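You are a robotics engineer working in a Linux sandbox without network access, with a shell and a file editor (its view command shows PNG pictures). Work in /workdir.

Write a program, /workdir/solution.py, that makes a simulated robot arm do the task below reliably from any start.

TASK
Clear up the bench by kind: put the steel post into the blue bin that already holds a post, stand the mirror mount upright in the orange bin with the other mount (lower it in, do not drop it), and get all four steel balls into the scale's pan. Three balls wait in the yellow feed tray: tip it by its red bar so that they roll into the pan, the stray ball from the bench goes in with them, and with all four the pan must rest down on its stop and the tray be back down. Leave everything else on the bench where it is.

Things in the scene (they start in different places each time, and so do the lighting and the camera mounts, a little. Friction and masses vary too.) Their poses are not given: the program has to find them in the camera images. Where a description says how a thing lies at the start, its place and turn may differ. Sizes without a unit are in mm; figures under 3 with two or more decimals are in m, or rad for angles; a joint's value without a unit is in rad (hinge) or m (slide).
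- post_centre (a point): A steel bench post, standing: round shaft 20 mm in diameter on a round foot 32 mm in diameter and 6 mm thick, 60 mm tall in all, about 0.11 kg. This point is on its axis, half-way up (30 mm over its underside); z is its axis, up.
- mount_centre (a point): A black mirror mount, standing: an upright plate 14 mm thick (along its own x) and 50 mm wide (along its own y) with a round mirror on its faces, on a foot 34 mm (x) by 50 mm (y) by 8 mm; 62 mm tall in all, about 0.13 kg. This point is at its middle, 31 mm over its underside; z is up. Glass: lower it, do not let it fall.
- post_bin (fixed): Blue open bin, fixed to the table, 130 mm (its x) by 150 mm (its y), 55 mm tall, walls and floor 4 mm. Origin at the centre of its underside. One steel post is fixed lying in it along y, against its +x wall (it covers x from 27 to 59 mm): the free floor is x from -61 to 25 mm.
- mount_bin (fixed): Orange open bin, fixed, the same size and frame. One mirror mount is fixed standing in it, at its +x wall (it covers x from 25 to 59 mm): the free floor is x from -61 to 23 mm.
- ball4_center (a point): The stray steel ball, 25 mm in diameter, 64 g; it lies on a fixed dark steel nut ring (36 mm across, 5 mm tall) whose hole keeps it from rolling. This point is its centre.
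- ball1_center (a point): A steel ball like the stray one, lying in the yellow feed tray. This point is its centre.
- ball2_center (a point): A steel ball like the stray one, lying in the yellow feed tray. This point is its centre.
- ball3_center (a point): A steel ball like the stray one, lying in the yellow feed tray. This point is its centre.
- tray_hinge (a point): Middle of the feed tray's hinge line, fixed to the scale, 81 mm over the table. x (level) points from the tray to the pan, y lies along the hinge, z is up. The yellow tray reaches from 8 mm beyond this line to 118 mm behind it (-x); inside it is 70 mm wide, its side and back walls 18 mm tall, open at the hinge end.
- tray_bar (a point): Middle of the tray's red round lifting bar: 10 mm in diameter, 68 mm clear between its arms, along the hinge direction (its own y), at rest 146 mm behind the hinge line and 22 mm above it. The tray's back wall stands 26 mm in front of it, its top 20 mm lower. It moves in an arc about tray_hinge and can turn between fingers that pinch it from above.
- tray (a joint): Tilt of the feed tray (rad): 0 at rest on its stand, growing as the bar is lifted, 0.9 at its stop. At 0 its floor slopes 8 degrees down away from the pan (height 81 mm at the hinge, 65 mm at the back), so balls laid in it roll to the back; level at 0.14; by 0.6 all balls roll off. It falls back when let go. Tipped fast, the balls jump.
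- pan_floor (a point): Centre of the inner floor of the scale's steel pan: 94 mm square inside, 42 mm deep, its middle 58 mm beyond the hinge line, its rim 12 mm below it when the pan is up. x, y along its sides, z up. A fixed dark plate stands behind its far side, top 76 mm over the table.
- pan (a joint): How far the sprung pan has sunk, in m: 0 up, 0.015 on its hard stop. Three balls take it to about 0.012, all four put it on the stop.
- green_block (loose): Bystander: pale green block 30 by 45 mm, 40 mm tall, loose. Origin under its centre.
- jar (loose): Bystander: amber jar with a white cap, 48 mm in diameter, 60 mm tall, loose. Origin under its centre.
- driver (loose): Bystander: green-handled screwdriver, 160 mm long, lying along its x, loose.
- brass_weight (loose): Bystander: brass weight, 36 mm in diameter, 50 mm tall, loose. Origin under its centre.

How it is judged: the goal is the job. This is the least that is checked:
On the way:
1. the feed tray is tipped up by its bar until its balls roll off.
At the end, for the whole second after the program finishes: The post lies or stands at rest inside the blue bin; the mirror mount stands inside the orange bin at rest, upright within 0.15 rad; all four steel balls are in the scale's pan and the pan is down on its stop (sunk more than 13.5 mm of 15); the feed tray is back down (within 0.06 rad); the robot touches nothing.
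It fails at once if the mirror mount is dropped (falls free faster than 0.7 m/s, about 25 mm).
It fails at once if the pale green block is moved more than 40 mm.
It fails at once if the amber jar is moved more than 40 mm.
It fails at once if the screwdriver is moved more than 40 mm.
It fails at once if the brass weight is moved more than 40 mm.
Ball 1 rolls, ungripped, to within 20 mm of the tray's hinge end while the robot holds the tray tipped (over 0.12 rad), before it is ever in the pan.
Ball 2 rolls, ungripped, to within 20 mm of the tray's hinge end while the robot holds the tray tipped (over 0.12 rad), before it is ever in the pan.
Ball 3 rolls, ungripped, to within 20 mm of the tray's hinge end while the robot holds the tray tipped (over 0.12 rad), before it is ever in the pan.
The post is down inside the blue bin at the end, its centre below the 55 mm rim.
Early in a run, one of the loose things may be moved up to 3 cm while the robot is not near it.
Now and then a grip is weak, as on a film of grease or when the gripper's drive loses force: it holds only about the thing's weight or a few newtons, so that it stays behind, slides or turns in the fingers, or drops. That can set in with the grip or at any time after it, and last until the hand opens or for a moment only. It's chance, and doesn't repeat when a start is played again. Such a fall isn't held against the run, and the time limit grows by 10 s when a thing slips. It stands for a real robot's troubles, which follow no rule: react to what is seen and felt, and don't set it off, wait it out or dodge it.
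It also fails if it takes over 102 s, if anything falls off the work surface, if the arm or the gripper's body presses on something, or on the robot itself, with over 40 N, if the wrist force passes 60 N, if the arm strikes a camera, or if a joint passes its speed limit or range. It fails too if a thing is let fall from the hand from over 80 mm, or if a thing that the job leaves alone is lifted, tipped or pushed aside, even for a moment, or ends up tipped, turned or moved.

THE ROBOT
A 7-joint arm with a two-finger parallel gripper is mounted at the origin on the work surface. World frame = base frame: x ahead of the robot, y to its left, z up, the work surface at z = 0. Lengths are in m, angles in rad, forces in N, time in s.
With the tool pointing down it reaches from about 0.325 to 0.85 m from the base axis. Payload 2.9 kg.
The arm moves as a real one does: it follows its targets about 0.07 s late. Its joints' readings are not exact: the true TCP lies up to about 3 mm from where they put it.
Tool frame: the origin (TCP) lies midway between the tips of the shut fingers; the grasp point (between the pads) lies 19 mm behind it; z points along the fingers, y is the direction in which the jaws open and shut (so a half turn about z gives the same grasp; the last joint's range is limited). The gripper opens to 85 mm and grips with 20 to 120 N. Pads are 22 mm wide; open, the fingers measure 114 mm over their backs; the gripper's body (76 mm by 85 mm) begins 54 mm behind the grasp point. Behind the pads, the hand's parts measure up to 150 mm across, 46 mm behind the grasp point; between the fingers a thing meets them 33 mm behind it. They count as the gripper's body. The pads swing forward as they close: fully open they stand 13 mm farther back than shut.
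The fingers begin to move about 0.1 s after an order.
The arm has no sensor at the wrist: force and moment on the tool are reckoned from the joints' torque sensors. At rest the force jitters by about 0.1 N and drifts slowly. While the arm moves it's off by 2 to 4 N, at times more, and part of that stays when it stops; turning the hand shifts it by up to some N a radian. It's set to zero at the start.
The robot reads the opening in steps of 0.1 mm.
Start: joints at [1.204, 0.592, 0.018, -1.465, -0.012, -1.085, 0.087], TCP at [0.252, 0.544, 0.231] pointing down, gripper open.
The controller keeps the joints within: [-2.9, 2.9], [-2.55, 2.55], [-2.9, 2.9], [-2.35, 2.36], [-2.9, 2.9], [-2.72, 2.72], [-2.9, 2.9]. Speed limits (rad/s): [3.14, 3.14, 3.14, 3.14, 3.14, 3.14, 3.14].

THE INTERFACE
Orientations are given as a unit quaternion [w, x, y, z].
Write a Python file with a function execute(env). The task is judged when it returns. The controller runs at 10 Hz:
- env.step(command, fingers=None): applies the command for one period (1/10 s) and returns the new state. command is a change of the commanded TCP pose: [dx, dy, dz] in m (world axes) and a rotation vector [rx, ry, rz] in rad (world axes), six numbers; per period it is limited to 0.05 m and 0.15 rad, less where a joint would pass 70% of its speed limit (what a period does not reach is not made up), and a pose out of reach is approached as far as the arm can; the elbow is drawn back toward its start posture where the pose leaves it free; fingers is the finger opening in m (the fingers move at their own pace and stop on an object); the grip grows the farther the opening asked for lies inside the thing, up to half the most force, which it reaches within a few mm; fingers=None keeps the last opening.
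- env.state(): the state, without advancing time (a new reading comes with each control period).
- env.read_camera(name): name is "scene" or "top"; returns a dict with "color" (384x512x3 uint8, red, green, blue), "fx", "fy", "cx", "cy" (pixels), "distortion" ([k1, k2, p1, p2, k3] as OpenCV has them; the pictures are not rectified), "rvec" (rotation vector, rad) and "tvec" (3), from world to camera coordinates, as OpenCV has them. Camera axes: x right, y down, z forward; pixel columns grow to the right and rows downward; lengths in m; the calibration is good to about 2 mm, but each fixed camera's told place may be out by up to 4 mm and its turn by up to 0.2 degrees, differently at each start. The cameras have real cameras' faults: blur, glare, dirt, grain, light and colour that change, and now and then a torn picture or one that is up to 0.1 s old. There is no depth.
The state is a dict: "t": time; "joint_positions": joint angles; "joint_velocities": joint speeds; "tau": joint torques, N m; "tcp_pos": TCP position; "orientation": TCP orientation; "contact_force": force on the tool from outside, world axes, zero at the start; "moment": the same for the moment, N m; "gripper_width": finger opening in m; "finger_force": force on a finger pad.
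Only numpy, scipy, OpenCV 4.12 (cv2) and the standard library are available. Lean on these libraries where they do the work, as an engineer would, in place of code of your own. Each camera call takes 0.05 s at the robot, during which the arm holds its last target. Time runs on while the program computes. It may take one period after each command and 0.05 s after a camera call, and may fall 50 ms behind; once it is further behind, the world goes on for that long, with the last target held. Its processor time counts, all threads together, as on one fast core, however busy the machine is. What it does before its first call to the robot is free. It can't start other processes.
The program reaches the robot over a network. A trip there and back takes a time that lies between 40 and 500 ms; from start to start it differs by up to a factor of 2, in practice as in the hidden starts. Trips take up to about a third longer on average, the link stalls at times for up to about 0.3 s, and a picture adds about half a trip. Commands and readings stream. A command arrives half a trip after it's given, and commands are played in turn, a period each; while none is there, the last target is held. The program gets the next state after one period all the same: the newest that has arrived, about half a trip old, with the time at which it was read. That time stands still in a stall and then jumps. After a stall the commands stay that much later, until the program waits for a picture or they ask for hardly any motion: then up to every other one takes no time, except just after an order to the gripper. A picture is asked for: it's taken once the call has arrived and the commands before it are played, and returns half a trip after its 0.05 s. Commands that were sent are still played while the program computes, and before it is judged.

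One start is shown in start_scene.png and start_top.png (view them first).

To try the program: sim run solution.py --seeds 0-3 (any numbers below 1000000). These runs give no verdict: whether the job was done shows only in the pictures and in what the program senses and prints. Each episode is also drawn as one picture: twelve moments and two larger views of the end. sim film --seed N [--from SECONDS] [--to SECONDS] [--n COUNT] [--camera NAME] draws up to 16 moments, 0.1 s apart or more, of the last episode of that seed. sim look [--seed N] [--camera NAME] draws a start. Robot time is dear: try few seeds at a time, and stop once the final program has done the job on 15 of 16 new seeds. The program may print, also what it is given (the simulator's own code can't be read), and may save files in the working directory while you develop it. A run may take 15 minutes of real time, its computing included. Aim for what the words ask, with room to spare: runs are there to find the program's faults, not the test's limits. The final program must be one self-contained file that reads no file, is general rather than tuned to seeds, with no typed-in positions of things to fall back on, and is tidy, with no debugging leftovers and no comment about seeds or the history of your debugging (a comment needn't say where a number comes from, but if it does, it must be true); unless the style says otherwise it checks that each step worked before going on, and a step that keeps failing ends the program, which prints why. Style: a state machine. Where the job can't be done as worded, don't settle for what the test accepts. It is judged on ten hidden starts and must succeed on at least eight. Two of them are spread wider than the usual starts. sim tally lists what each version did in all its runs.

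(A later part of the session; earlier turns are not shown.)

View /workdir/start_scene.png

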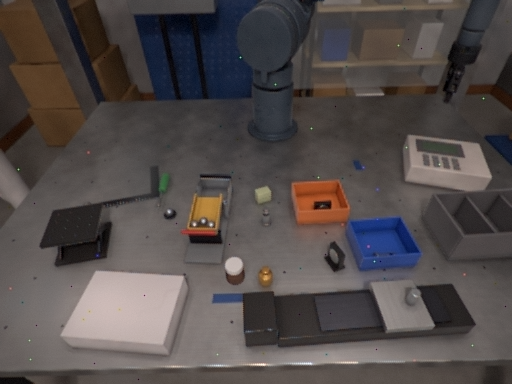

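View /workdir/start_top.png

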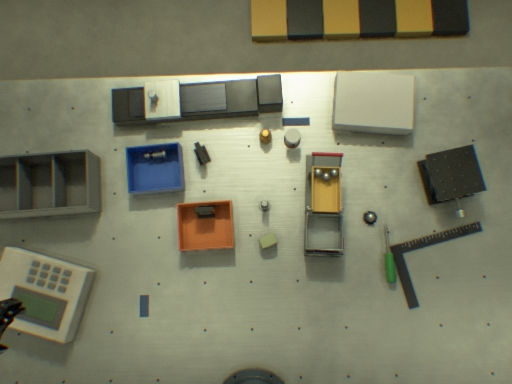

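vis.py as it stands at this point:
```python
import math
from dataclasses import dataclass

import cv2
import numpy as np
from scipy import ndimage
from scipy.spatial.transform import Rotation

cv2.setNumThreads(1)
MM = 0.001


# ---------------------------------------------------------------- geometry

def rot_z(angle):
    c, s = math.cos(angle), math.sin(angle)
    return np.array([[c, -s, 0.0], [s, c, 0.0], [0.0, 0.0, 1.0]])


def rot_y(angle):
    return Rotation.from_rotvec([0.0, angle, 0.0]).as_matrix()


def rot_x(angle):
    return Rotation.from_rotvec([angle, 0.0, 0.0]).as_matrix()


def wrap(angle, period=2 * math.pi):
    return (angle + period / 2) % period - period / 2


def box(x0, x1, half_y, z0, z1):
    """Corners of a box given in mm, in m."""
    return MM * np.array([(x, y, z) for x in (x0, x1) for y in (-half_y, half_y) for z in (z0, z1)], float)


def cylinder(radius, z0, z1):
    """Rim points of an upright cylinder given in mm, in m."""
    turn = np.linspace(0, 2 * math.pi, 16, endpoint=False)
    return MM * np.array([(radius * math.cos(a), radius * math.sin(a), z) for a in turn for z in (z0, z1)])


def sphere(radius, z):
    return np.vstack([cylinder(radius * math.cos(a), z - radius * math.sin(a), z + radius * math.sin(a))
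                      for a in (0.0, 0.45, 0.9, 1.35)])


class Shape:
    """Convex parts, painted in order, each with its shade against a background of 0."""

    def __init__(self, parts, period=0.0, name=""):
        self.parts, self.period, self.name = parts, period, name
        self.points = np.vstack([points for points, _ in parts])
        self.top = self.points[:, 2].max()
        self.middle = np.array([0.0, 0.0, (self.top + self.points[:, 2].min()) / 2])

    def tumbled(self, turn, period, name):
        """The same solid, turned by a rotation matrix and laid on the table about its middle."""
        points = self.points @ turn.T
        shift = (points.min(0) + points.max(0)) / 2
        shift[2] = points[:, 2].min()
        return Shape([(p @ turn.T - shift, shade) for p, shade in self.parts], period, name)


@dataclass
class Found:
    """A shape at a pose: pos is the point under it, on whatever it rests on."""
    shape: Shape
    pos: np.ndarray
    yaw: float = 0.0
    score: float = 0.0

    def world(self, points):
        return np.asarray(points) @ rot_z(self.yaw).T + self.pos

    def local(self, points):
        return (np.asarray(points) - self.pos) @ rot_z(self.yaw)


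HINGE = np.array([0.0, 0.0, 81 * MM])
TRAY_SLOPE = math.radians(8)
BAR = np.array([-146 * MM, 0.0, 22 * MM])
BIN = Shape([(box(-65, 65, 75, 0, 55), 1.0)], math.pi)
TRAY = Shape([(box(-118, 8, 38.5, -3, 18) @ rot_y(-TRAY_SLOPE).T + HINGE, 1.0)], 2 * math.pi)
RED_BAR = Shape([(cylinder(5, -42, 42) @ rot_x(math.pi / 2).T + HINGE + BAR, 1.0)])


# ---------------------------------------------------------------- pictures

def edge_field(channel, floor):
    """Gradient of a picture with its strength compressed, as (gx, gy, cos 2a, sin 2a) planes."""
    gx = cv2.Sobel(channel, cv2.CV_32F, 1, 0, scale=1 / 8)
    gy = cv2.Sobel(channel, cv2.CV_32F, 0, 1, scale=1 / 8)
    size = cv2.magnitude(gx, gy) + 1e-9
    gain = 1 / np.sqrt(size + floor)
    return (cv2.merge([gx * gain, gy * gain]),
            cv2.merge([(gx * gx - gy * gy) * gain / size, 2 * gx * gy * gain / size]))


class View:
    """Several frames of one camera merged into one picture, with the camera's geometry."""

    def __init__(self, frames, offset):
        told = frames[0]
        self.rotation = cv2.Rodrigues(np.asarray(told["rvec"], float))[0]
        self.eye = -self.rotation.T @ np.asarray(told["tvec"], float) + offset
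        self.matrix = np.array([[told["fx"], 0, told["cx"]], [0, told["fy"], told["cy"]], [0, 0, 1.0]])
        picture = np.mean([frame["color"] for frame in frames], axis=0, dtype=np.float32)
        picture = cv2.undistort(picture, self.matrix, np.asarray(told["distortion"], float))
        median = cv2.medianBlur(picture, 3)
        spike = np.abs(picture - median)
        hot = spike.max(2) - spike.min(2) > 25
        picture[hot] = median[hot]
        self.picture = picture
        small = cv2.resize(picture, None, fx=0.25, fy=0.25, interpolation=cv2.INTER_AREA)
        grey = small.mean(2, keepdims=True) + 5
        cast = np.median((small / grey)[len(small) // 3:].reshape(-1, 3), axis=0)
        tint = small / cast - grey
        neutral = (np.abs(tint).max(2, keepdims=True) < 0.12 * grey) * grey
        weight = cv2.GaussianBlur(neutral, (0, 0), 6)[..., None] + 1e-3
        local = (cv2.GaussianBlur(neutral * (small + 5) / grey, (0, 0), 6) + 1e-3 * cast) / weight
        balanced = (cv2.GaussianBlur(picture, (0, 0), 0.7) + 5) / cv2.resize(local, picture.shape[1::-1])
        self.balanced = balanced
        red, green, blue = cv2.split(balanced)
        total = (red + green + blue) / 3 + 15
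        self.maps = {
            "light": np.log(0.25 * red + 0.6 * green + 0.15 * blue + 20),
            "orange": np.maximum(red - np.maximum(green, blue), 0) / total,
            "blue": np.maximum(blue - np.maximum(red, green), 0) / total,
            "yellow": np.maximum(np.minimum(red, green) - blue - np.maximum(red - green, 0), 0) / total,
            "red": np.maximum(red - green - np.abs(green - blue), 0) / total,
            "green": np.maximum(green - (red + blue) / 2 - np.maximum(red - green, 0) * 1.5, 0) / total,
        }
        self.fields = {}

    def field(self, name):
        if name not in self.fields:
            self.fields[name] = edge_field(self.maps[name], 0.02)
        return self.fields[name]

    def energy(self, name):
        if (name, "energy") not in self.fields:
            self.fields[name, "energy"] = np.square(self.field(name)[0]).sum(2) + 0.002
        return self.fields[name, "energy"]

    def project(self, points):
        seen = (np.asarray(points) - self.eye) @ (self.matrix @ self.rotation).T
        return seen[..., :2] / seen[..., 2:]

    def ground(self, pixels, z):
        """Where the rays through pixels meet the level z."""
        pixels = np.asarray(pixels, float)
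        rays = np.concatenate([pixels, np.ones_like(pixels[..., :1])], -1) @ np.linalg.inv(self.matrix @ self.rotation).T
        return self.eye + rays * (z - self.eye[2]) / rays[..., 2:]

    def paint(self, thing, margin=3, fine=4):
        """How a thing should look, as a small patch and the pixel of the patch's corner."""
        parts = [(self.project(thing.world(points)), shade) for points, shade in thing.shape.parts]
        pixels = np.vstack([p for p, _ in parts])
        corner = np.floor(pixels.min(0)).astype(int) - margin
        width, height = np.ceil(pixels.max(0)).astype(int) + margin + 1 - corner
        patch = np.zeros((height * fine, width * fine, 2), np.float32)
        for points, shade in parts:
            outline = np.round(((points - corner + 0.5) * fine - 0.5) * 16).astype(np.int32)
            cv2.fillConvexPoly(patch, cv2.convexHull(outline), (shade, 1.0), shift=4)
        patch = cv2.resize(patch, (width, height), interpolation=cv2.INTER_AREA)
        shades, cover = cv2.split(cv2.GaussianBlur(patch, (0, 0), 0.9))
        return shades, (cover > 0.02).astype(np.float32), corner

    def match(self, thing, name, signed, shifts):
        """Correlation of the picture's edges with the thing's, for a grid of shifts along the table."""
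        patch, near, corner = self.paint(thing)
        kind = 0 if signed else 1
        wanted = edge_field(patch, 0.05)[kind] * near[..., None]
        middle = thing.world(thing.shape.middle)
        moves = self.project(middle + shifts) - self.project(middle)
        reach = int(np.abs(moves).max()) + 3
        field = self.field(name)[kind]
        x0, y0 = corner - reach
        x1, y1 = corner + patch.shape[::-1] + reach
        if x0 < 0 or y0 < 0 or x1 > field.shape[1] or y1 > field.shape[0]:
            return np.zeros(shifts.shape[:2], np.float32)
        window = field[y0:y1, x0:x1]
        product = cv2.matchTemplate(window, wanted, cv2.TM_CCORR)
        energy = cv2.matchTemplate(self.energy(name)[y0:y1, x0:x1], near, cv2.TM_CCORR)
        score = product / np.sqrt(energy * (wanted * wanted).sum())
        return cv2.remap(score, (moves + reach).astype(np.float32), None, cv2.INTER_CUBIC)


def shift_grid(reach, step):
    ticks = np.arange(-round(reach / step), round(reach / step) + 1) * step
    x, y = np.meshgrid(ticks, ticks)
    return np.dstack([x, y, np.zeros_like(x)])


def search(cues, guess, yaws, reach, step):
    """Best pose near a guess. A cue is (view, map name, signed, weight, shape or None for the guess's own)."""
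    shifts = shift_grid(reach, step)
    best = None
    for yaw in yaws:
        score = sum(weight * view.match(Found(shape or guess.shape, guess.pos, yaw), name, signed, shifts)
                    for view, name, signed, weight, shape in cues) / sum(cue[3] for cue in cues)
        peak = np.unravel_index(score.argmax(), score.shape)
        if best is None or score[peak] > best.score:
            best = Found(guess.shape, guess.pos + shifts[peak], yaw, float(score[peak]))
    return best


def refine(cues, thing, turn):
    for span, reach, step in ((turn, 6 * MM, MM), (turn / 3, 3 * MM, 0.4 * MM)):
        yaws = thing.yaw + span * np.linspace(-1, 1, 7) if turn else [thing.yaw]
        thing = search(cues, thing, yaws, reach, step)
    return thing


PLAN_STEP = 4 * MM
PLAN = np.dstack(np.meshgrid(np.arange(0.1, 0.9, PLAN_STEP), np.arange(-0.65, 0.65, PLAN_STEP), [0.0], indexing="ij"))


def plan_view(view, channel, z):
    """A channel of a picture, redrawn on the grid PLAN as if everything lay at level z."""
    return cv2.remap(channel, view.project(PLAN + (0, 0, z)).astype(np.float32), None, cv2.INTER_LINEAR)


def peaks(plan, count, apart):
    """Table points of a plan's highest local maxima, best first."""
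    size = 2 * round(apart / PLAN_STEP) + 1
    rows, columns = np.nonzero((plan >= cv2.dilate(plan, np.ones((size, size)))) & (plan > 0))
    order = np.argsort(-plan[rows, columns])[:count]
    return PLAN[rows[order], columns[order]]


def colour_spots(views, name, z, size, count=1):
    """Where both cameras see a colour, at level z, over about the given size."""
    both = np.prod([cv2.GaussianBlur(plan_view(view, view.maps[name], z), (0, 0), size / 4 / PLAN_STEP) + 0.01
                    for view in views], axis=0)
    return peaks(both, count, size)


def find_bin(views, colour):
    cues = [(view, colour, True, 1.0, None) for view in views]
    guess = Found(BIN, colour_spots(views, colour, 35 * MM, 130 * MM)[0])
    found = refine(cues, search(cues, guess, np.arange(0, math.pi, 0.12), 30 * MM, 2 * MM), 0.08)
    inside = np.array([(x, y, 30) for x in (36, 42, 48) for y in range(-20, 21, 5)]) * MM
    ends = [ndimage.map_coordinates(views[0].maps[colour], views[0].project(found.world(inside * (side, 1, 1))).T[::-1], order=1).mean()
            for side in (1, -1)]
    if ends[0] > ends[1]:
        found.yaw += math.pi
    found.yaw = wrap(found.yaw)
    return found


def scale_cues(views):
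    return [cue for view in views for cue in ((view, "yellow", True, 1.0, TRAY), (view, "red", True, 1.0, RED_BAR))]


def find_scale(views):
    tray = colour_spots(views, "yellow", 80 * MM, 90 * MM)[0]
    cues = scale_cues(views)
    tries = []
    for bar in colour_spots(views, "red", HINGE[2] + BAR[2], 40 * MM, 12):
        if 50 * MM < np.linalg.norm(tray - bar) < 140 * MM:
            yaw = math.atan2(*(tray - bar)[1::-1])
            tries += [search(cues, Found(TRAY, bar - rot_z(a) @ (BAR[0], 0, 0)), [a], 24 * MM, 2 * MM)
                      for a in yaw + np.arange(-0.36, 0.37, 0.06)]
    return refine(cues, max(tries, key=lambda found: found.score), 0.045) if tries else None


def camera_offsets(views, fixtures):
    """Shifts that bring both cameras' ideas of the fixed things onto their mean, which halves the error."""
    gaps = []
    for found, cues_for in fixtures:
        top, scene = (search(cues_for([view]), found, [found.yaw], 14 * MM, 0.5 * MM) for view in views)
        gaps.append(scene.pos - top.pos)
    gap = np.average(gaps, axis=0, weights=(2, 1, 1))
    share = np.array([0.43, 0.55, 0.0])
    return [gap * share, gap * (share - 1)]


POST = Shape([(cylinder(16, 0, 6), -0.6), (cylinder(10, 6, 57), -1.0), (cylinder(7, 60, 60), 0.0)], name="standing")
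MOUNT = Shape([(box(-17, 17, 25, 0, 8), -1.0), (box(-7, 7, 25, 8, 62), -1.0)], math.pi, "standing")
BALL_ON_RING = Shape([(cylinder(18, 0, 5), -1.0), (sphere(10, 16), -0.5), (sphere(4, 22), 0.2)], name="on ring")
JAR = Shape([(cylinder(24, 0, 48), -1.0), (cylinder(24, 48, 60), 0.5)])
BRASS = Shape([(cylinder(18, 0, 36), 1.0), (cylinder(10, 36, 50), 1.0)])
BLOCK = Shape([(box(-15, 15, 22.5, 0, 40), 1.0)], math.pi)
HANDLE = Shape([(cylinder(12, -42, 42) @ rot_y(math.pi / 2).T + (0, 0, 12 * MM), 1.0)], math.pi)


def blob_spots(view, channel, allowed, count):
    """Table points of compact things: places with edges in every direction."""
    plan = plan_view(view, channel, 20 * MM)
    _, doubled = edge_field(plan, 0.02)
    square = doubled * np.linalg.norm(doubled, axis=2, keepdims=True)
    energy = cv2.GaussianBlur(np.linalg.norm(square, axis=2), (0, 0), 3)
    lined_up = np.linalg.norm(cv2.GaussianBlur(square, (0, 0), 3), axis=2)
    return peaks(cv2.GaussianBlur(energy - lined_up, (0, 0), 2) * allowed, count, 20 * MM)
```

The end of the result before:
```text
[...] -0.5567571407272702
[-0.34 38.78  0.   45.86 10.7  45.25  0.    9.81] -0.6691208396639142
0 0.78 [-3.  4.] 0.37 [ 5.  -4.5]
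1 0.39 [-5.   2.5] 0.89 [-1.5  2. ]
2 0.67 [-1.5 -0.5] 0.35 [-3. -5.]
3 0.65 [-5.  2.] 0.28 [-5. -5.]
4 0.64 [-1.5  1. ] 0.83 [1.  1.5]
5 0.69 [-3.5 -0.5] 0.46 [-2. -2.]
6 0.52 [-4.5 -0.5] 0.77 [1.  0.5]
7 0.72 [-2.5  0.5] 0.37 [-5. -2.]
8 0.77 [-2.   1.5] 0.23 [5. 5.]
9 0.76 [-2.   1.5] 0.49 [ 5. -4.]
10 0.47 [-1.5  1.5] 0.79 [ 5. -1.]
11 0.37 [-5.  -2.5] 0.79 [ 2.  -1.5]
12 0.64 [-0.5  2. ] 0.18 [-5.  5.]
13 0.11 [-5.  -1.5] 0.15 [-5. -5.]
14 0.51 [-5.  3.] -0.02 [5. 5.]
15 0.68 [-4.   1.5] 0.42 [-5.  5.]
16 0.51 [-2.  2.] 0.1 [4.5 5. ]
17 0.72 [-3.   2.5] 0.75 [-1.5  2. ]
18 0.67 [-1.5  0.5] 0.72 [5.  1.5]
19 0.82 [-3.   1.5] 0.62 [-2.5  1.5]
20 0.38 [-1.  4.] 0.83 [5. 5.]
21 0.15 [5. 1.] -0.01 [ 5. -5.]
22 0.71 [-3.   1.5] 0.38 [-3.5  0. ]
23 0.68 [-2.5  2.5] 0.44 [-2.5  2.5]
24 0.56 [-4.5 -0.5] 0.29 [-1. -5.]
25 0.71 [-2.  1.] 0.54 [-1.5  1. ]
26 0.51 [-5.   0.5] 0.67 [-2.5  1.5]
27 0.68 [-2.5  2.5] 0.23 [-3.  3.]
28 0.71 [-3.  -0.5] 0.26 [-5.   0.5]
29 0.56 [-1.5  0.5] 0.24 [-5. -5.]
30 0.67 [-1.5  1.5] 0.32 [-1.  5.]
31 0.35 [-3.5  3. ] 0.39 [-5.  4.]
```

```bash
cd /workdir; python3 - <<'E'
s=open('vis.py').read()
s=s.replace('''POST = Shape([(cylinder(16, 0, 6), -0.6), (cylinder(10, 6, 57), -1.0), (cylinder(7, 60, 60), 0.0)], name="standing")''','''POST = Shape([(cylinder(16.5, 0, 6), -0.8), (cylinder(10.5, 6, 57), -1.0), (cylinder(7.7, 59, 59), -0.15)], name="standing")''')
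open('vis.py','w').write(s)
E
cat > exp1.py <<'E'
import sys; sys.path.insert(0,'/workdir')
E
cat vis.py > exp1.py; cat >> exp1.py <<'E'

import pickle,time
def execute(env):
    F={c:[env.read_camera(c)] for c in ('top','scene')}
    V=[View(F[c],np.zeros(3)) for c in F]
    a=find_bin(V,'orange'); b=find_bin(V,'blue'); c=find_scale(V)
    off=camera_offsets(V,[(c,scale_cues),(a,lambda vs:[(v,'orange',True,1,None) for v in vs]),(b,lambda vs:[(v,'blue',True,1,None) for v in vs])])
    for v,f in zip(V,off): v.eye=v.eye+f
    c=find_scale(V)
    post=search([(V[0],'light',True,1,None)],Found(POST,np.array([.49,-.125,0]) if False else np.array([.44,-.12,0])),[0],20*MM,MM)
    print(post.pos,post.score)
    s=env.state(); print(s['joint_positions'],s['tcp_pos'])
    R=Rotation.from_quat(s['orientation'],scalar_first=True)
    P=np.r_[s['tcp_pos'],math.atan2(*R.as_matrix()[1::-1,0])]
    st={'P':P,'R':R,'w':.085}; log=[]
    def step(P,w=None,tag=''):
        R=Rotation.from_matrix(rot_z(P[3])@rot_x(math.pi))
        s=env.step(np.r_[P[:3]-st['P'][:3],(R*st['R'].inv()).as_rotvec()],w); st['P']=P.copy(); st['R']=R
        if w is not None: st['w']=w
        log.append((tag,P.copy(),st['w'],s)); return s
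    def go(Q,n,w=None,tag='go'):
        P=st['P'].copy(); Q=np.array(Q,float)
        for k in range(1,n+1): s=step(P+(Q-P)*(1-math.cos(math.pi*k/n))/2,w,tag)
        return s
    def hold(n,w=None,tag='hold'):
        for k in range(n): s=step(st['P'],w,tag)
        return s
    x,y=post.pos[:2]
    go([x+.09,y+.05,.12,0],22,0.0); go([x+.09,y+.05,.006,0],9); f0=hold(6)['contact_force']
    for k in range(14):
        go(st['P']-(0,0,.001,0),1,tag='touch'); s=hold(3,tag='touch')
        if s['contact_force'][2]-f0[2]>20: break
    go([x+.09,y+.05,.10,0],7,.05); go([x,y,.10,0],6); go([x,y,.02,0],8); hold(4)
    for w in (.026,.022,.020,.019,.018,.017,.015,.012,.018): hold(6,w,'grip')
    go([x,y,.04,0],5,tag='lift'); hold(6); go([x,y,.022,0],5); f0=hold(5)['contact_force']
    for k in range(12):
        go(st['P']-(0,0,.001,0),1,tag='press'); s=hold(3,tag='press')
        if s['contact_force'][2]-f0[2]>30: break
    hold(6,.05,'open'); go([x,y,.15,0],8)
    pickle.dump(log,open('/workdir/exp1.pkl','wb'))
E
sim run exp1.py --seeds 0; python3 -c "
import pickle,numpy as np
np.set_printoptions(precision=1,suppress=True,linewidth=200)
for i,(tag,P,w,s) in enumerate(pickle.load(open('exp1.pkl','rb'))):
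    print(i,tag,'%.2f'%s['t'],P[:3]*1000,(s['tcp_pos']-P[:3])*1000,s['contact_force'],'%.1f %.1f %.1f'%(w*1000,s['gripper_width']*1000,s['finger_force']), s['joint_positions'].round(2) if i%40==0 else '')
"
```

```text
seed 0: ran (24.16 s, 0.65 s of it while the program computed)
  peaks (forces smoothed over 0.04 s; joint_speed as a share of its limit): {'wrist_N': 51.46, 'joint_speed': 0.32}
  printed:
    [ 0.431 -0.124  0.   ] 0.8843377828598022
    [ 1.2035998   0.59189868  0.01994196 -1.47129358 -0.01051035 -1.08487649
      0.08720398] [0.24987749 0.54186851 0.22895319]
seed 0 drawn, picture: /workdir/pics/film_33_0.png
1 run
0 go 1.47 [251.3 538.7 228.4] [-1.4  3.1  0.5] [ 0.4 -1.1 -0.2] 0.0 85.4 0.0 [ 1.2  0.6  0.  -1.5 -0.  -1.1  0.1]
1 go 1.54 [255.4 529.4 226.7] [-5.5 12.5  2.2] [ 0.5 -1.2 -0.2] 0.0 85.4 0.0 
2 go 1.62 [262.1 514.  224. ] [-12.2  27.8   4.9] [ 0.5 -1.1 -0.1] 0.0 85.4 0.0 
3 go 1.75 [271.4 493.  220.3] [-20.4  48.    9.4] [-0.6  2.4 -2.7] 0.0 77.7 0.0 
4 go 1.82 [283.  466.7 215.6] [-28.7  68.9  13.9] [0.3 1.7 0.2] 0.0 67.4 0.0 
5 go 1.97 [296.7 435.6 210.2] [-33.4  78.5  15.8] [-0.6  3.7 -0.7] 0.0 46.5 0.0 
6 go 2.02 [312.1 400.4 203.9] [-43.3 101.2  20. ] [ 0.4  3.1 -2.7] 0.0 37.5 0.0 
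7 go 2.12 [329.1 361.9 197.1] [-50.2 117.4  23.1] [-2.1  1.6 -0.9] 0.0 22.9 0.0 
8 go 2.25 [347.2 320.7 189.8] [-50.3 118.5  23.8] [-1.3  1.2  0.1] 0.0 2.1 0.0 
9 go 2.37 [366.1 277.8 182.2] [-52.  122.1  25.7] [ 2.4 -7.3 -3.1] 0.0 0.0 0.0 
10 go 2.47 [385.4 233.9 174.5] [-64.9 153.8  30. ] [-2.8  7.4  0.1] 0.0 0.0 0.0 
11 go 2.52 [404.7 190.1 166.7] [-74.3 177.5  33.7] [ 1.4  2.1 -0.2] 0.0 0.0 0.0 
12 go 2.65 [423.6 147.2 159.1] [-67.6 161.   31.7] [ 0.4  0.4 -2. ] 0.0 0.0 0.0 
13 go 2.75 [441.8 106.  151.8] [-66.1 159.6  32.4] [ 1.2 -0.3 -0.5] 0.0 0.0 0.0 
14 go 2.84 [458.7  67.5 145. ] [-63.8 159.   35.7] [ 1.  -1.1 -1.1] 0.0 0.0 0.0 
15 go 2.94 [474.2  32.3 138.8] [-59.2 150.8  35.3] [ 2.9 -1.   1.1] 0.0 0.0 0.0 
16 go 3.02 [487.9   1.2 133.3] [-59.5 149.3  34.5] [ 4.9 -1.  -0.9] 0.0 0.0 0.0 
17 go 3.13 [499.5 -25.1 128.6] [-56.2 125.5  27.8] [ 2.7 -3.9 -0.6] 0.0 0.0 0.0 
18 go 3.23 [508.7 -46.2 124.9] [-49.4 112.1  25.4] [ 3.2 -2.8  1.9] 0.0 0.0 0.0 
19 go 3.35 [515.5 -61.5 122.2] [-35.9  82.8  21. ] [ 3.4 -4.2 -0.5] 0.0 0.0 0.0 
20 go 3.45 [519.6 -70.9 120.6] [-25.4  60.2  18.1] [ 3.  -3.   1.4] 0.0 0.0 0.0 
21 go 3.51 [521. -74. 120.] [-18.8  48.   16. ] [ 4.9 -2.7 -1.2] 0.0 0.0 0.0 
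22 go 3.60 [521.  -74.  116.6] [-10.5  29.1  15.7] [ 3.2 -5.5 -2.1] 0.0 0.0 0.0 
23 go 3.72 [521.  -74.  106.7] [-2.7 11.9 22. ] [ 5.  -4.6 -2.6] 0.0 0.0 0.0 
24 go 3.85 [521.  -74.   91.5] [ 1.7  3.3 34.2] [ 3.  -5.4  0.7] 0.0 0.0 0.0 
25 go 3.90 [521.  -74.   72.9] [ 2.5  2.5 51.8] [ 3.7 -4.1  0.1] 0.0 0.0 0.0 
26 go 4.05 [521.  -74.   53.1] [ 2.7  4.5 65.7] [ 3.1 -2.6  0.6] 0.0 0.0 0.0 
27 go 4.17 [521.  -74.   34.5] [ 7.4  3.9 69.9] [ 4.4 -3.3  0.4] 0.0 0.0 0.0 
28 go 4.22 [521.  -74.   19.3] [ 6.1  3.7 75.6] [ 6.5 -4.2  0.9] 0.0 0.0 0.0 
29 go 4.37 [521.  -74.    9.4] [ 4.8  2.8 55.6] [ 3.3 -5.  -0.2] 0.0 0.0 0.0 
30 go 4.46 [521. -74.   6.] [ 4.5  2.4 40.7] [ 5.6 -5.1  2. ] 0.0 0.0 0.0 
31 hold 4.53 [521. -74.   6.] [ 4.1  2.3 27. ] [ 4.5 -4.4  0.3] 0.0 0.0 0.0 
32 hold 4.65 [521. -74.   6.] [ 3.3  2.3 10.2] [ 4.1 -5.1 -1.3] 0.0 0.0 0.0 
33 hold 4.77 [521. -74.   6.] [2.  2.3 1.9] [ 4.4 -5.  -1.5] 0.0 0.0 0.0 
34 hold 4.84 [521. -74.   6.] [2.3 2.5 1.4] [ 4.4 -4.7 -0. ] 0.0 0.0 0.0 
35 hold 4.95 [521. -74.   6.] [1.5 3.1 0.5] [ 4.3 -4.2 -1.8] 0.0 0.0 0.0 
36 hold 5.04 [521. -74.   6.] [1.  3.6 0.1] [ 4.4 -4.9 -0.1] 0.0 0.0 0.0 
37 touch 5.16 [521. -74.   5.] [0.4 3.  0.5] [ 3.3 -5.5 -0.1] 0.0 0.0 0.0 
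38 touch 5.22 [521. -74.   5.] [0.3 2.9 0.3] [ 3.2 -5.8  0.6] 0.0 0.0 0.0 
39 touch 5.32 [521. -74.   5.] [1.  2.8 1.4] [ 4.8 -4.4 -2.2] 0.0 0.0 0.0 
40 touch 5.47 [521. -74.   5.] [2.4 2.6 2.7] [ 3.7 -4.7 -0.5] 0.0 0.0 0.0 [ 0.   0.9 -0.1 -1.8  0.2 -0.5 -0.2]
41 touch 5.55 [521. -74.   4.] [2.2 2.6 3.1] [ 4.4 -4.7 -1. ] 0.0 0.0 0.0 
42 touch 5.67 [521. -74.   4.] [2.1 2.6 3. ] [ 4.3 -5.  -0.9] 0.0 0.0 0.0 
43 touch 5.76 [521. -74.   4.] [2.2 2.6 3.2] [ 4.4 -4.7 -1.1] 0.0 0.0 0.0 
44 touch 5.85 [521. -74.   4.] [2.5 2.5 3.2] [ 4.4 -4.  -1.3] 0.0 0.0 0.0 
45 touch 5.96 [521. -74.   3.] [2.6 2.6 3.6] [ 4.8 -5.4 -1.1] 0.0 0.0 0.0 
46 touch 6.06 [521. -74.   3.] [2.3 2.6 3.3] [ 4.7 -4.3 -1.3] 0.0 0.0 0.0 
47 touch 6.12 [521. -74.   3.] [2.2 2.5 3.1] [ 4.7 -3.8 -2. ] 0.0 0.0 0.0 
48 touch 6.26 [521. -74.   3.] [2.2 2.6 2.7] [ 5.2 -4.4 -2.2] 0.0 0.0 0.0 
49 touch 6.36 [521. -74.   2.] [2.4 2.6 3.4] [ 5.4 -3.6 -1.2] 0.0 0.0 0.0 
50 touch 6.46 [521. -74.   2.] [2.1 2.5 3.1] [ 5.  -3.8 -0.5] 0.0 0.0 0.0 
51 touch 6.57 [521. -74.   2.] [2.  2.5 2.8] [ 4.6 -4.  -0.5] 0.0 0.0 0.0 
52 touch 6.67 [521. -74.   2.] [2.1 2.5 2.5] [ 4.6 -3.1 -0.1] 0.0 0.0 0.0 
53 touch 6.74 [521. -74.   1.] [2.4 2.5 3.3] [ 4.5 -2.7 -0.5] 0.0 0.0 0.0 
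54 touch 6.81 [521. -74.   1.] [2.2 2.5 3.1] [ 3.7 -2.9 -0.8] 0.0 0.0 0.0 
55 touch 6.97 [521. -74.   1.] [2.5 2.5 3.6] [ 3.1 -3.6 -0.8] 0.0 0.0 0.0 
56 touch 7.07 [521. -74.   1.] [2.9 2.5 3.5] [ 2.7 -3.6 -1.4] 0.0 0.0 0.0 
57 touch 7.15 [521. -74.   0.] [3.  2.6 4.3] [ 2.6 -3.2 -0.6] 0.0 0.0 0.0 
58 touch 7.23 [521. -74.   0.] [2.9 2.6 4.1] [ 3.6 -2.7 -1. ] 0.0 0.0 0.0 
59 touch 7.34 [521. -74.   0.] [2.7 2.5 3.9] [ 4.  -3.9 -1.2] 0.0 0.0 0.0 
60 touch 7.42 [521. -74.   0.] [2.7 2.6 3.7] [ 3.9 -4.2 -1.3] 0.0 0.0 0.0 
61 touch 7.55 [521. -74.  -1.] [3.2 2.6 4.5] [ 5.5 -3.4 -0.8] 0.0 0.0 0.0 
62 touch 7.67 [521. -74.  -1.] [2.9 2.6 4.3] [ 6.2 -3.  -1.2] 0.0 0.0 0.0 
63 touch 7.76 [521. -74.  -1.] [2.7 2.6 4.1] [ 6.5 -2.7 -1.3] 0.0 0.0 0.0 
64 touch 7.86 [521. -74.  -1.] [2.7 2.6 3.9] [ 6.5 -3.3 -0.5] 0.0 0.0 0.0 
65 touch 7.96 [521. -74.  -2.] [3.7 2.5 4.7] [ 5.6 -3.9 -1.4] 0.0 0.0 0.0 
66 touch 8.06 [521. -74.  -2.] [3.4 2.5 4.6] [ 6.3 -3.5 -1. ] 0.0 0.0 0.0 
67 touch 8.16 [521. -74.  -2.] [3.2 2.5 4.4] [ 6.3 -3.4 -0.9] 0.0 0.0 0.0 
68 touch 8.27 [521. -74.  -2.] [3.1 2.6 4.3] [ 5.2 -3.9 -0.2] 0.0 0.0 0.0 
69 touch 8.35 [521. -74.  -3.] [3.3 2.6 5.1] [ 4.8 -4.8  0.2] 0.0 0.0 0.0 
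70 touch 8.45 [521. -74.  -3.] [3.8 2.5 5. ] [ 3.8 -3.8  0.4] 0.0 0.0 0.0 
71 touch 8.56 [521. -74.  -3.] [3.4 2.5 4.5] [ 4.1 -3.2  0.7] 0.0 0.0 0.0 
72 touch 8.67 [521. -74.  -3.] [2.9 2.5 3.9] [ 2.8 -2.  15.6] 0.0 0.0 8.1 
73 touch 8.75 [521. -74.  -4.] [3.  2.5 4.8] [ 1.8 -0.8 24.1] 0.0 0.0 12.3 
74 touch 8.82 [521. -74.  -4.] [3.  2.5 4.8] [ 1.3 -0.8 25.1] 0.0 0.0 12.8 
75 touch 8.93 [521. -74.  -4.] [3.  2.5 4.8] [ 0.7 -0.5 27.3] 0.0 0.0 13.7 
76 touch 9.04 [521. -74.  -4.] [3.  2.5 4.8] [-0.4 -0.7 29.3] 0.0 0.0 14.8 
77 go 9.15 [521.  -74.    1.1] [ 3.   2.5 -0.4] [-1.3 -0.4 31.6] 50.0 0.0 16.0 
78 go 9.26 [521.  -74.   15.6] [  3.    2.5 -14.8] [-1.9  0.5 36.5] 50.0 0.0 18.1 
79 go 9.36 [521.  -74.   36.4] [  3.    2.5 -35.7] [-1.7  1.6 40.5] 50.0 0.0 20.1 
80 go 9.45 [521.  -74.   59.6] [  3.    2.5 -58.8] [-1.9  1.7 38.7] 50.0 0.5 19.2 [ 0.   0.9 -0.1 -1.8  0.1 -0.5 -0.2]
81 go 9.57 [521.  -74.   80.4] [  2.    2.3 -77.7] [ 3.3 -4.8 -3.7] 50.0 17.1 0.0 
82 go 9.64 [521.  -74.   94.9] [  0.5   4.  -80.9] [ 5.  -6.3 -1.9] 50.0 28.3 0.0 
83 go 9.75 [521. -74. 100.] [ -1.2   2.8 -62.4] [ 3.8 -5.9 -2.7] 50.0 44.4 0.0 
84 go 9.86 [515.  -77.3 100. ] [  2.5   5.2 -36.9] [ 2.5 -3.8 -1.4] 50.0 50.0 0.0 
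85 go 9.97 [498.5 -86.5 100. ] [ 20.5  14.2 -16.1] [ 3.4 -6.3 -1.1] 50.0 50.0 0.0 
86 go 10.06 [476. -99. 100.] [43.9 26.6 -5.6] [ 5.5 -3.1 -0.2] 50.0 50.0 0.0 
87 go 10.16 [ 453.5 -111.5  100. ] [66.5 38.3 -1.3] [ 4.9 -3.2 -1.2] 50.0 50.0 0.0 
88 go 10.25 [ 437.  -120.7  100. ] [75.7 45.1  0.1] [ 6.9 -3.1 -0.6] 50.0 50.0 0.0 
89 go 10.36 [ 431. -124.  100.] [59.7 37.3 -0.3] [ 6.1 -4.8  0.7] 50.0 50.0 0.0 
90 go 10.46 [ 431. -124.   97.] [36.3 24.1  3.8] [ 6.4 -2.9 -2.4] 50.0 50.0 0.0 
91 go 10.55 [ 431.  -124.    88.3] [17.5 13.  13.5] [ 4.1 -3.7  0.3] 50.0 50.0 0.0 
92 go 10.63 [ 431.  -124.    75.3] [ 6.   6.4 27.1] [ 4.3 -6.  -1.1] 50.0 50.0 0.0 
93 go 10.69 [ 431. -124.   60.] [ 3.3  4.5 42.5] [ 5.7 -3.  -1. ] 50.0 50.0 0.0 
94 go 10.81 [ 431.  -124.    44.7] [ 4.8  3.3 56.6] [ 3.9 -3.2  0.7] 50.0 50.0 0.0 
95 go 10.94 [ 431.  -124.    31.7] [ 6.3  0.2 60.4] [ 4.4 -4.1 -0. ] 50.0 50.0 0.0 
96 go 11.05 [ 431. -124.   23.] [ 3.7  0.  51.4] [ 4.6 -4.6  0.5] 50.0 50.0 0.0 
97 go 11.15 [ 431. -124.   20.] [ 3.   0.2 37.5] [ 4.2 -4.6 -0.9] 50.0 50.0 0.0 
98 hold 11.25 [ 431. -124.   20.] [ 2.4  0.2 22.3] [ 3.2 -4.5  0.5] 50.0 50.0 0.0 
99 hold 11.37 [ 431. -124.   20.] [1.9 0.8 8.6] [ 3.4 -5.4  0.9] 50.0 50.0 0.0 
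100 hold 11.47 [ 431. -124.   20.] [1.4 1.7 2.4] [ 3.9 -4.7 -1.6] 50.0 50.0 0.0 
101 hold 11.57 [ 431. -124.   20.] [2.  1.9 1.9] [ 4.7 -3.8 -0.6] 50.0 50.0 0.0 
102 grip 11.64 [ 431. -124.   20.] [1.9 2.  1.9] [ 4.1 -3.9  0.3] 26.0 50.0 0.0 
103 grip 11.77 [ 431. -124.   20.] [2.  2.3 1.9] [ 5.1 -4.9 -0.2] 26.0 50.0 0.0 
104 grip 11.87 [ 431. -124.   20.] [1.8 2.4 1.8] [ 5.3 -4.5 -1.4] 26.0 50.0 0.0 
105 grip 11.96 [ 431. -124.   20.] [1.8 2.6 1.8] [ 6.6 -4.4 -1.1] 26.0 48.6 0.0 
106 grip 12.03 [ 431. -124.   20.] [1.7 2.9 1.7] [ 5.3 -3.5  0. ] 26.0 39.2 1.0 
107 grip 12.17 [ 431. -124.   20.] [1.7 3.  1.7] [ 5.5 -3.3 -0.1] 26.0 26.0 0.9 
108 grip 12.25 [ 431. -124.   20.] [1.8 3.2 1.7] [ 5.2 -3.3 -0.5] 22.0 26.0 0.5 
109 grip 12.32 [ 431. -124.   20.] [1.7 3.2 1.7] [ 4.8 -3.  -0.7] 22.0 26.0 0.5 
110 grip 12.46 [ 431. -124.   20.] [1.5 2.6 1.9] [ 4.7 -2.8 -0.8] 22.0 26.0 0.6 
111 grip 12.53 [ 431. -124.   20.] [1.1 2.1 2.1] [ 6.5 -2.8 -0.7] 22.0 26.0 0.4 
112 grip 12.62 [ 431. -124.   20.] [1.2 2.5 2.2] [ 6.1 -2.4 -0.5] 22.0 22.0 0.6 
113 grip 12.75 [ 431. -124.   20.] [1.1 2.6 2.3] [ 6.  -2.8 -0.8] 22.0 22.0 0.2 
114 grip 12.86 [ 431. -124.   20.] [2.  2.4 2.5] [ 5.2 -4.3 -0.5] 20.0 22.0 0.2 
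115 grip 12.96 [ 431. -124.   20.] [3.2 2.3 2.8] [ 4.6 -5.4 -0.6] 20.0 22.0 0.2 
116 grip 13.03 [ 431. -124.   20.] [3.4 2.3 2.9] [ 4.5 -5.4 -0.6] 20.0 22.0 0.2 
117 grip 13.17 [ 431. -124.   20.] [3.6 2.3 3. ] [ 3.9 -4.4 -0.5] 20.0 20.4 0.4 
118 grip 13.27 [ 431. -124.   20.] [3.9 2.2 3.1] [ 3.9 -5.4 -1.5] 20.0 20.0 0.5 
119 grip 13.37 [ 431. -124.   20.] [3.8 2.2 2.9] [ 3.4 -4.5  0.7] 20.0 20.0 0.5 
120 grip 13.43 [ 431. -124.   20.] [3.5 2.3 2.5] [ 3.1 -3.6 -0.6] 19.0 20.0 0.2 [-0.1  0.8 -0.1 -2.   0.2 -0.4 -0.3]
121 grip 13.56 [ 431. -124.   20.] [2.3 2.4 2.2] [ 3.  -3.6 -0.1] 19.0 20.0 0.0 
122 grip 13.65 [ 431. -124.   20.] [2.2 2.4 2.2] [ 3.2 -4.3 -0.5] 19.0 20.0 0.0 
123 grip 13.76 [ 431. -124.   20.] [2.2 2.4 2.2] [ 3.7 -5.   0. ] 19.0 19.4 6.6 
124 grip 13.84 [ 431. -124.   20.] [2.2 2.4 2.3] [ 3.8 -4.8 -0.7] 19.0 19.3 10.0 
125 grip 13.96 [ 431. -124.   20.] [2.2 2.5 2.3] [ 2.1 -3.5 -1.2] 19.0 19.3 9.9 
126 grip 14.05 [ 431. -124.   20.] [3.2 2.5 2.4] [ 4.1 -2.9 -2.3] 18.0 19.3 9.9 
127 grip 14.16 [ 431. -124.   20.] [2.3 2.8 2.5] [ 3.9 -3.4 -2.2] 18.0 19.3 9.9 
128 grip 14.24 [ 431. -124.   20.] [2.4 2.7 2.5] [ 3.8 -3.8 -1.4] 18.0 19.3 9.9 
129 grip 14.33 [ 431. -124.   20.] [2.2 2.7 2.5] [ 3.4 -4.1 -1.9] 18.0 19.3 9.9 
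130 grip 14.43 [ 431. -124.   20.] [2.2 2.7 2.6] [ 3.7 -4.4 -1.7] 18.0 18.6 25.8 
131 grip 14.57 [ 431. -124.   20.] [2.2 2.7 2.6] [ 3.6 -4.6 -1.6] 18.0 18.6 25.9 
132 grip 14.64 [ 431. -124.   20.] [1.9 2.7 2.3] [ 4.3 -3.6  6.8] 17.0 18.6 26.3 
133 grip 14.77 [ 431. -124.   20.] [1.9 2.7 2.3] [ 4.5 -2.6  5.9] 17.0 18.6 26.3 
134 grip 14.87 [ 431. -124.   20.] [1.9 2.7 2.3] [ 4.5 -3.   5.3] 17.0 18.6 26.3 
135 grip 14.91 [ 431. -124.   20.] [1.9 2.7 2.3] [ 4.7 -3.3  5. ] 17.0 18.6 26.3 
136 grip 15.00 [ 431. -124.   20.] [1.9 2.6 2.3] [ 4.3 -2.8  6. ] 17.0 18.0 43.6 
137 grip 15.14 [ 431. -124.   20.] [1.9 2.7 2.3] [ 4.2 -3.2  5.7] 17.0 18.0 43.6 
138 grip 15.25 [ 431. -124.   20.] [1.9 2.7 2.3] [ 4.5 -3.5  5.4] 15.0 18.0 43.6 
139 grip 15.36 [ 431. -124.   20.] [2.  2.7 2.4] [ 2.5 -3.4  4.3] 15.0 18.0 43.6 
140 grip 15.47 [ 431. -124.   20.] [2.  2.7 2.4] [ 2.2 -3.6  2.8] 15.0 18.0 43.6 
141 grip 15.55 [ 431. -124.   20.] [1.9 2.7 2.4] [ 1.3 -3.2  8.9] 15.0 17.6 58.7 
142 grip 15.62 [ 431. -124.   20.] [2.  2.6 2.4] [ 3.1 -3.5  4. ] 15.0 17.4 57.9 
143 grip 15.70 [ 431. -124.   20.] [1.9 2.6 2.4] [ 3.5 -3.4  3.5] 15.0 17.4 57.9 
144 grip 15.86 [ 431. -124.   20.] [1.9 2.7 2.4] [ 3.7 -3.6  2.4] 12.0 17.4 57.9 
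145 grip 15.94 [ 431. -124.   20.] [1.9 2.7 2.4] [ 3.9 -3.3  2. ] 12.0 17.4 57.9 
146 grip 16.02 [ 431. -124.   20.] [1.9 2.6 2.4] [ 2.7 -2.6  8.1] 12.0 17.4 58.1 
147 grip 16.14 [ 431. -124.   20.] [2.  2.6 2.3] [ 0.4 -0.3 15. ] 12.0 17.4 59.0 
148 grip 16.27 [ 431. -124.   20.] [2.  2.6 2.3] [ 0.5 -0.6 14.4] 12.0 17.4 58.9 
149 grip 16.37 [ 431. -124.   20.] [2.  2.6 2.3] [ 0.4 -0.6 13.9] 12.0 17.4 58.9 
150 grip 16.40 [ 431. -124.   20.] [2.  2.6 2.3] [ 0.4 -0.7 13.7] 18.0 17.4 58.9 
151 grip 16.51 [ 431. -124.   20.] [2.  2.6 2.3] [ 0.8 -0.6 13. ] 18.0 17.4 58.8 
152 grip 16.67 [ 431. -124.   20.] [2.  2.6 2.3] [ 1.  -0.7 12.4] 18.0 17.4 58.8 
153 grip 16.73 [ 431. -124.   20.] [2.  2.6 2.4] [ 1.  -0.7 12.2] 18.0 17.4 58.8 
154 grip 16.86 [ 431. -124.   20.] [2.  2.6 2.3] [ 1.9 -1.8  8.6] 18.0 18.1 37.7 
155 grip 16.96 [ 431. -124.   20.] [2.  2.6 2.3] [ 2.1 -2.2  8.1] 18.0 18.1 37.7 
156 lift 17.07 [ 431.  -124.    21.9] [2.  2.6 0.4] [ 2.4 -2.2  7.7] 18.0 18.1 37.6 
157 lift 17.13 [ 431.  -124.    26.9] [ 2.   2.6 -4.6] [ 2.4 -2.2  7.7] 18.0 18.1 37.6 
158 lift 17.27 [ 431.  -124.    33.1] [  2.    2.6 -10.8] [ 2.6 -2.3  7. ] 18.0 18.1 37.6 
159 lift 17.34 [ 431.  -124.    38.1] [  2.    2.6 -15.8] [ 3.  -2.1  5.4] 18.0 18.1 37.6 
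160 lift 17.46 [ 431. -124.   40.] [  0.4   2.8 -17.4] [ 3.7 -7.2 -3.4] 18.0 18.1 36.6 [-0.1  0.8 -0.1 -2.   0.2 -0.4 -0.4]
161 hold 17.57 [ 431. -124.   40.] [ -1.9   3.4 -13.1] [ 4.  -4.2 -6.8] 18.0 18.1 36.6 
162 hold 17.66 [ 431. -124.   40.] [ 0.   3.4 -5.4] [ 2.2 -5.7 -3.3] 18.0 18.1 36.6 
163 hold 17.73 [ 431. -124.   40.] [ 1.8  3.4 -0.4] [ 3.7 -2.5 -3.4] 18.0 18.1 36.6 
164 hold 17.83 [ 431. -124.   40.] [3.1 2.9 3. ] [ 3.3 -2.7 -2.5] 18.0 18.1 36.6 
165 hold 17.97 [ 431. -124.   40.] [2.9 2.7 2.9] [ 4.7 -3.6 -2.5] 18.0 18.1 36.6 
166 hold 18.07 [ 431. -124.   40.] [2.9 2.6 2.9] [ 5.2 -2.8 -1.7] 18.0 18.1 36.6 
167 go 18.15 [ 431.  -124.    38.3] [3.1 2.5 4.7] [ 5.8 -3.1 -2. ] 18.0 18.1 36.6 
168 go 18.23 [ 431.  -124.    33.8] [2.9 2.5 9.2] [ 4.4 -3.9 -2.6] 18.0 18.1 36.6 
169 go 18.32 [ 431.  -124.    28.2] [ 3.   2.4 14.8] [ 5.1 -4.6 -2.8] 18.0 18.1 36.6 
170 go 18.38 [ 431.  -124.    23.7] [ 3.   2.4 19.3] [ 4.9 -4.4 -2.6] 18.0 18.1 36.6 
171 go 18.56 [ 431. -124.   22.] [ 2.8  2.3 20.6] [ 4.8 -4.9 -1.2] 18.0 18.1 36.6 
172 hold 18.66 [ 431. -124.   22.] [ 2.8  1.7 15.7] [ 3.1 -3.7 -1.8] 18.0 18.1 36.6 
173 hold 18.76 [ 431. -124.   22.] [4.5 2.6 8.3] [ 4.6 -3.5 -1.2] 18.0 18.1 36.6 
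174 hold 18.86 [ 431. -124.   22.] [4.  2.5 3.2] [ 5.2 -5.6 -1.1] 18.0 18.1 36.6 
175 hold 18.97 [ 431. -124.   22.] [4.2 2.2 2.3] [ 6.5 -6.2 -1.1] 18.0 18.1 36.6 
176 hold 19.07 [ 431. -124.   22.] [3.4 2.1 2.1] [ 5.7 -6.2 -1.6] 18.0 18.1 36.6 
177 press 19.17 [ 431. -124.   21.] [2.  2.1 2.9] [ 5.8 -3.4 -1.4] 18.0 18.1 36.6 
178 press 19.24 [ 431. -124.   21.] [1.8 2.2 2.7] [ 5.4 -2.9 -1.4] 18.0 18.1 36.6 
179 press 19.37 [ 431. -124.   21.] [1.6 2.2 2.7] [ 4.8 -3.9 -2.6] 18.0 18.1 36.6 
180 press 19.42 [ 431. -124.   21.] [1.6 2.4 2.6] [ 4.8 -3.6 -2.1] 18.0 18.1 36.6 
181 press 19.52 [ 431. -124.   20.] [3.1 2.7 3.4] [ 5.8 -3.5 -1.5] 18.0 18.1 36.6 
182 press 19.67 [ 431. -124.   20.] [3.  2.8 3.4] [ 5.7 -2.5 -0.6] 18.0 18.1 36.6 
183 press 19.76 [ 431. -124.   20.] [3.  2.7 3.4] [ 5.8 -2.9 -0.5] 18.0 18.1 36.6 
184 press 19.84 [ 431. -124.   20.] [3.  2.8 3.4] [ 5.6 -2.9 -0.7] 18.0 18.1 36.6 
185 press 19.93 [ 431. -124.   19.] [2.9 2.8 4.4] [ 5.4 -3.  -0.7] 18.0 18.1 36.6 
186 press 20.06 [ 431. -124.   19.] [3.  2.9 4.4] [ 5.6 -2.9 -0.2] 18.0 18.1 36.6 
187 press 20.15 [ 431. -124.   19.] [3.  2.9 4.4] [ 5.7 -2.7 -0.2] 18.0 18.1 36.6 
188 press 20.25 [ 431. -124.   19.] [3.8 2.5 3.9] [ 5.  -4.  -1.8] 18.0 18.1 36.6 
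189 press 20.37 [ 431. -124.   18.] [3.8 2.5 4.2] [ 4.1 -3.  18.3] 18.0 18.2 37.8 
190 press 20.45 [ 431. -124.   18.] [3.7 2.4 4.2] [ 4.8 -2.1 19. ] 18.0 18.2 38.1 
191 press 20.53 [ 431. -124.   18.] [3.8 2.4 4.2] [ 5.2 -1.9 19.4] 18.0 18.2 38.1 
192 press 20.63 [ 431. -124.   18.] [3.8 2.4 4.2] [ 5.2 -1.9 19.2] 18.0 18.2 38.1 
193 press 20.75 [ 431. -124.   17.] [3.7 2.4 5.1] [ 4.6  0.4 31.7] 18.0 18.2 39.0 
194 press 20.86 [ 431. -124.   17.] [3.7 2.4 5.1] [ 4.5  0.4 32.3] 18.0 18.2 39.0 
195 press 20.94 [ 431. -124.   17.] [3.7 2.4 5.1] [ 4.4  0.4 32.1] 18.0 18.2 39.0 
196 press 21.07 [ 431. -124.   17.] [3.8 2.4 5. ] [ 1.7  1.5 38.3] 18.0 18.2 39.7 
197 open 21.16 [ 431. -124.   17.] [3.8 2.3 4.9] [ 0.2  3.3 51.1] 50.0 18.2 40.8 
198 open 21.25 [ 431. -124.   17.] [3.8 2.3 4.9] [ 0.1  3.4 51.4] 50.0 18.2 40.8 
199 open 21.35 [ 431. -124.   17.] [3.8 2.3 4.9] [ 0.   3.4 51.4] 50.0 18.2 40.8 
200 open 21.46 [ 431. -124.   17.] [3.9 2.3 4.7] [ 3.8 -3.8  2.8] 50.0 19.6 0.2 [-0.1  0.8 -0.1 -2.   0.2 -0.4 -0.4]
201 open 21.54 [ 431. -124.   17.] [2.4 2.3 2.5] [ 4.9 -3.7 -1.7] 50.0 31.4 0.0 
202 open 21.62 [ 431. -124.   17.] [2.8 1.8 2.6] [ 5.8 -5.2 -1.6] 50.0 43.8 0.0 
203 go 21.73 [ 431.  -124.    22.1] [ 2.6  1.7 -2.7] [ 5.1 -4.1 -1.3] 50.0 50.0 0.0 
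204 go 21.82 [ 431.  -124.    36.5] [  2.2   1.9 -17.3] [ 5.5 -2.7 -0.8] 50.0 50.0 0.0 
205 go 21.96 [ 431.  -124.    58.1] [  2.3   2.1 -38.9] [ 4.4 -3.4 -0.5] 50.0 50.0 0.0 
206 go 22.03 [ 431.  -124.    83.5] [  2.3   2.  -64.2] [ 4.3 -3.5  0. ] 50.0 50.0 0.0 
207 go 22.15 [ 431.  -124.   108.9] [ -0.3   3.8 -87. ] [ 5.7 -3.9 -3.4] 50.0 50.0 0.0 
208 go 22.15 [ 431.  -124.   130.5] [  -0.3    3.8 -108.5] [ 5.7 -3.9 -3.4] 50.0 50.0 0.0 
209 go 22.37 [ 431.  -124.   144.9] [ -6.    4.8 -77.4] [ 3.8 -2.4 -2.6] 50.0 50.0 0.0 
210 go 22.45 [ 431. -124.  150.] [ -0.6   3.8 -64.8] [ 4.8 -4.   3.5] 50.0 50.0 0.0
```

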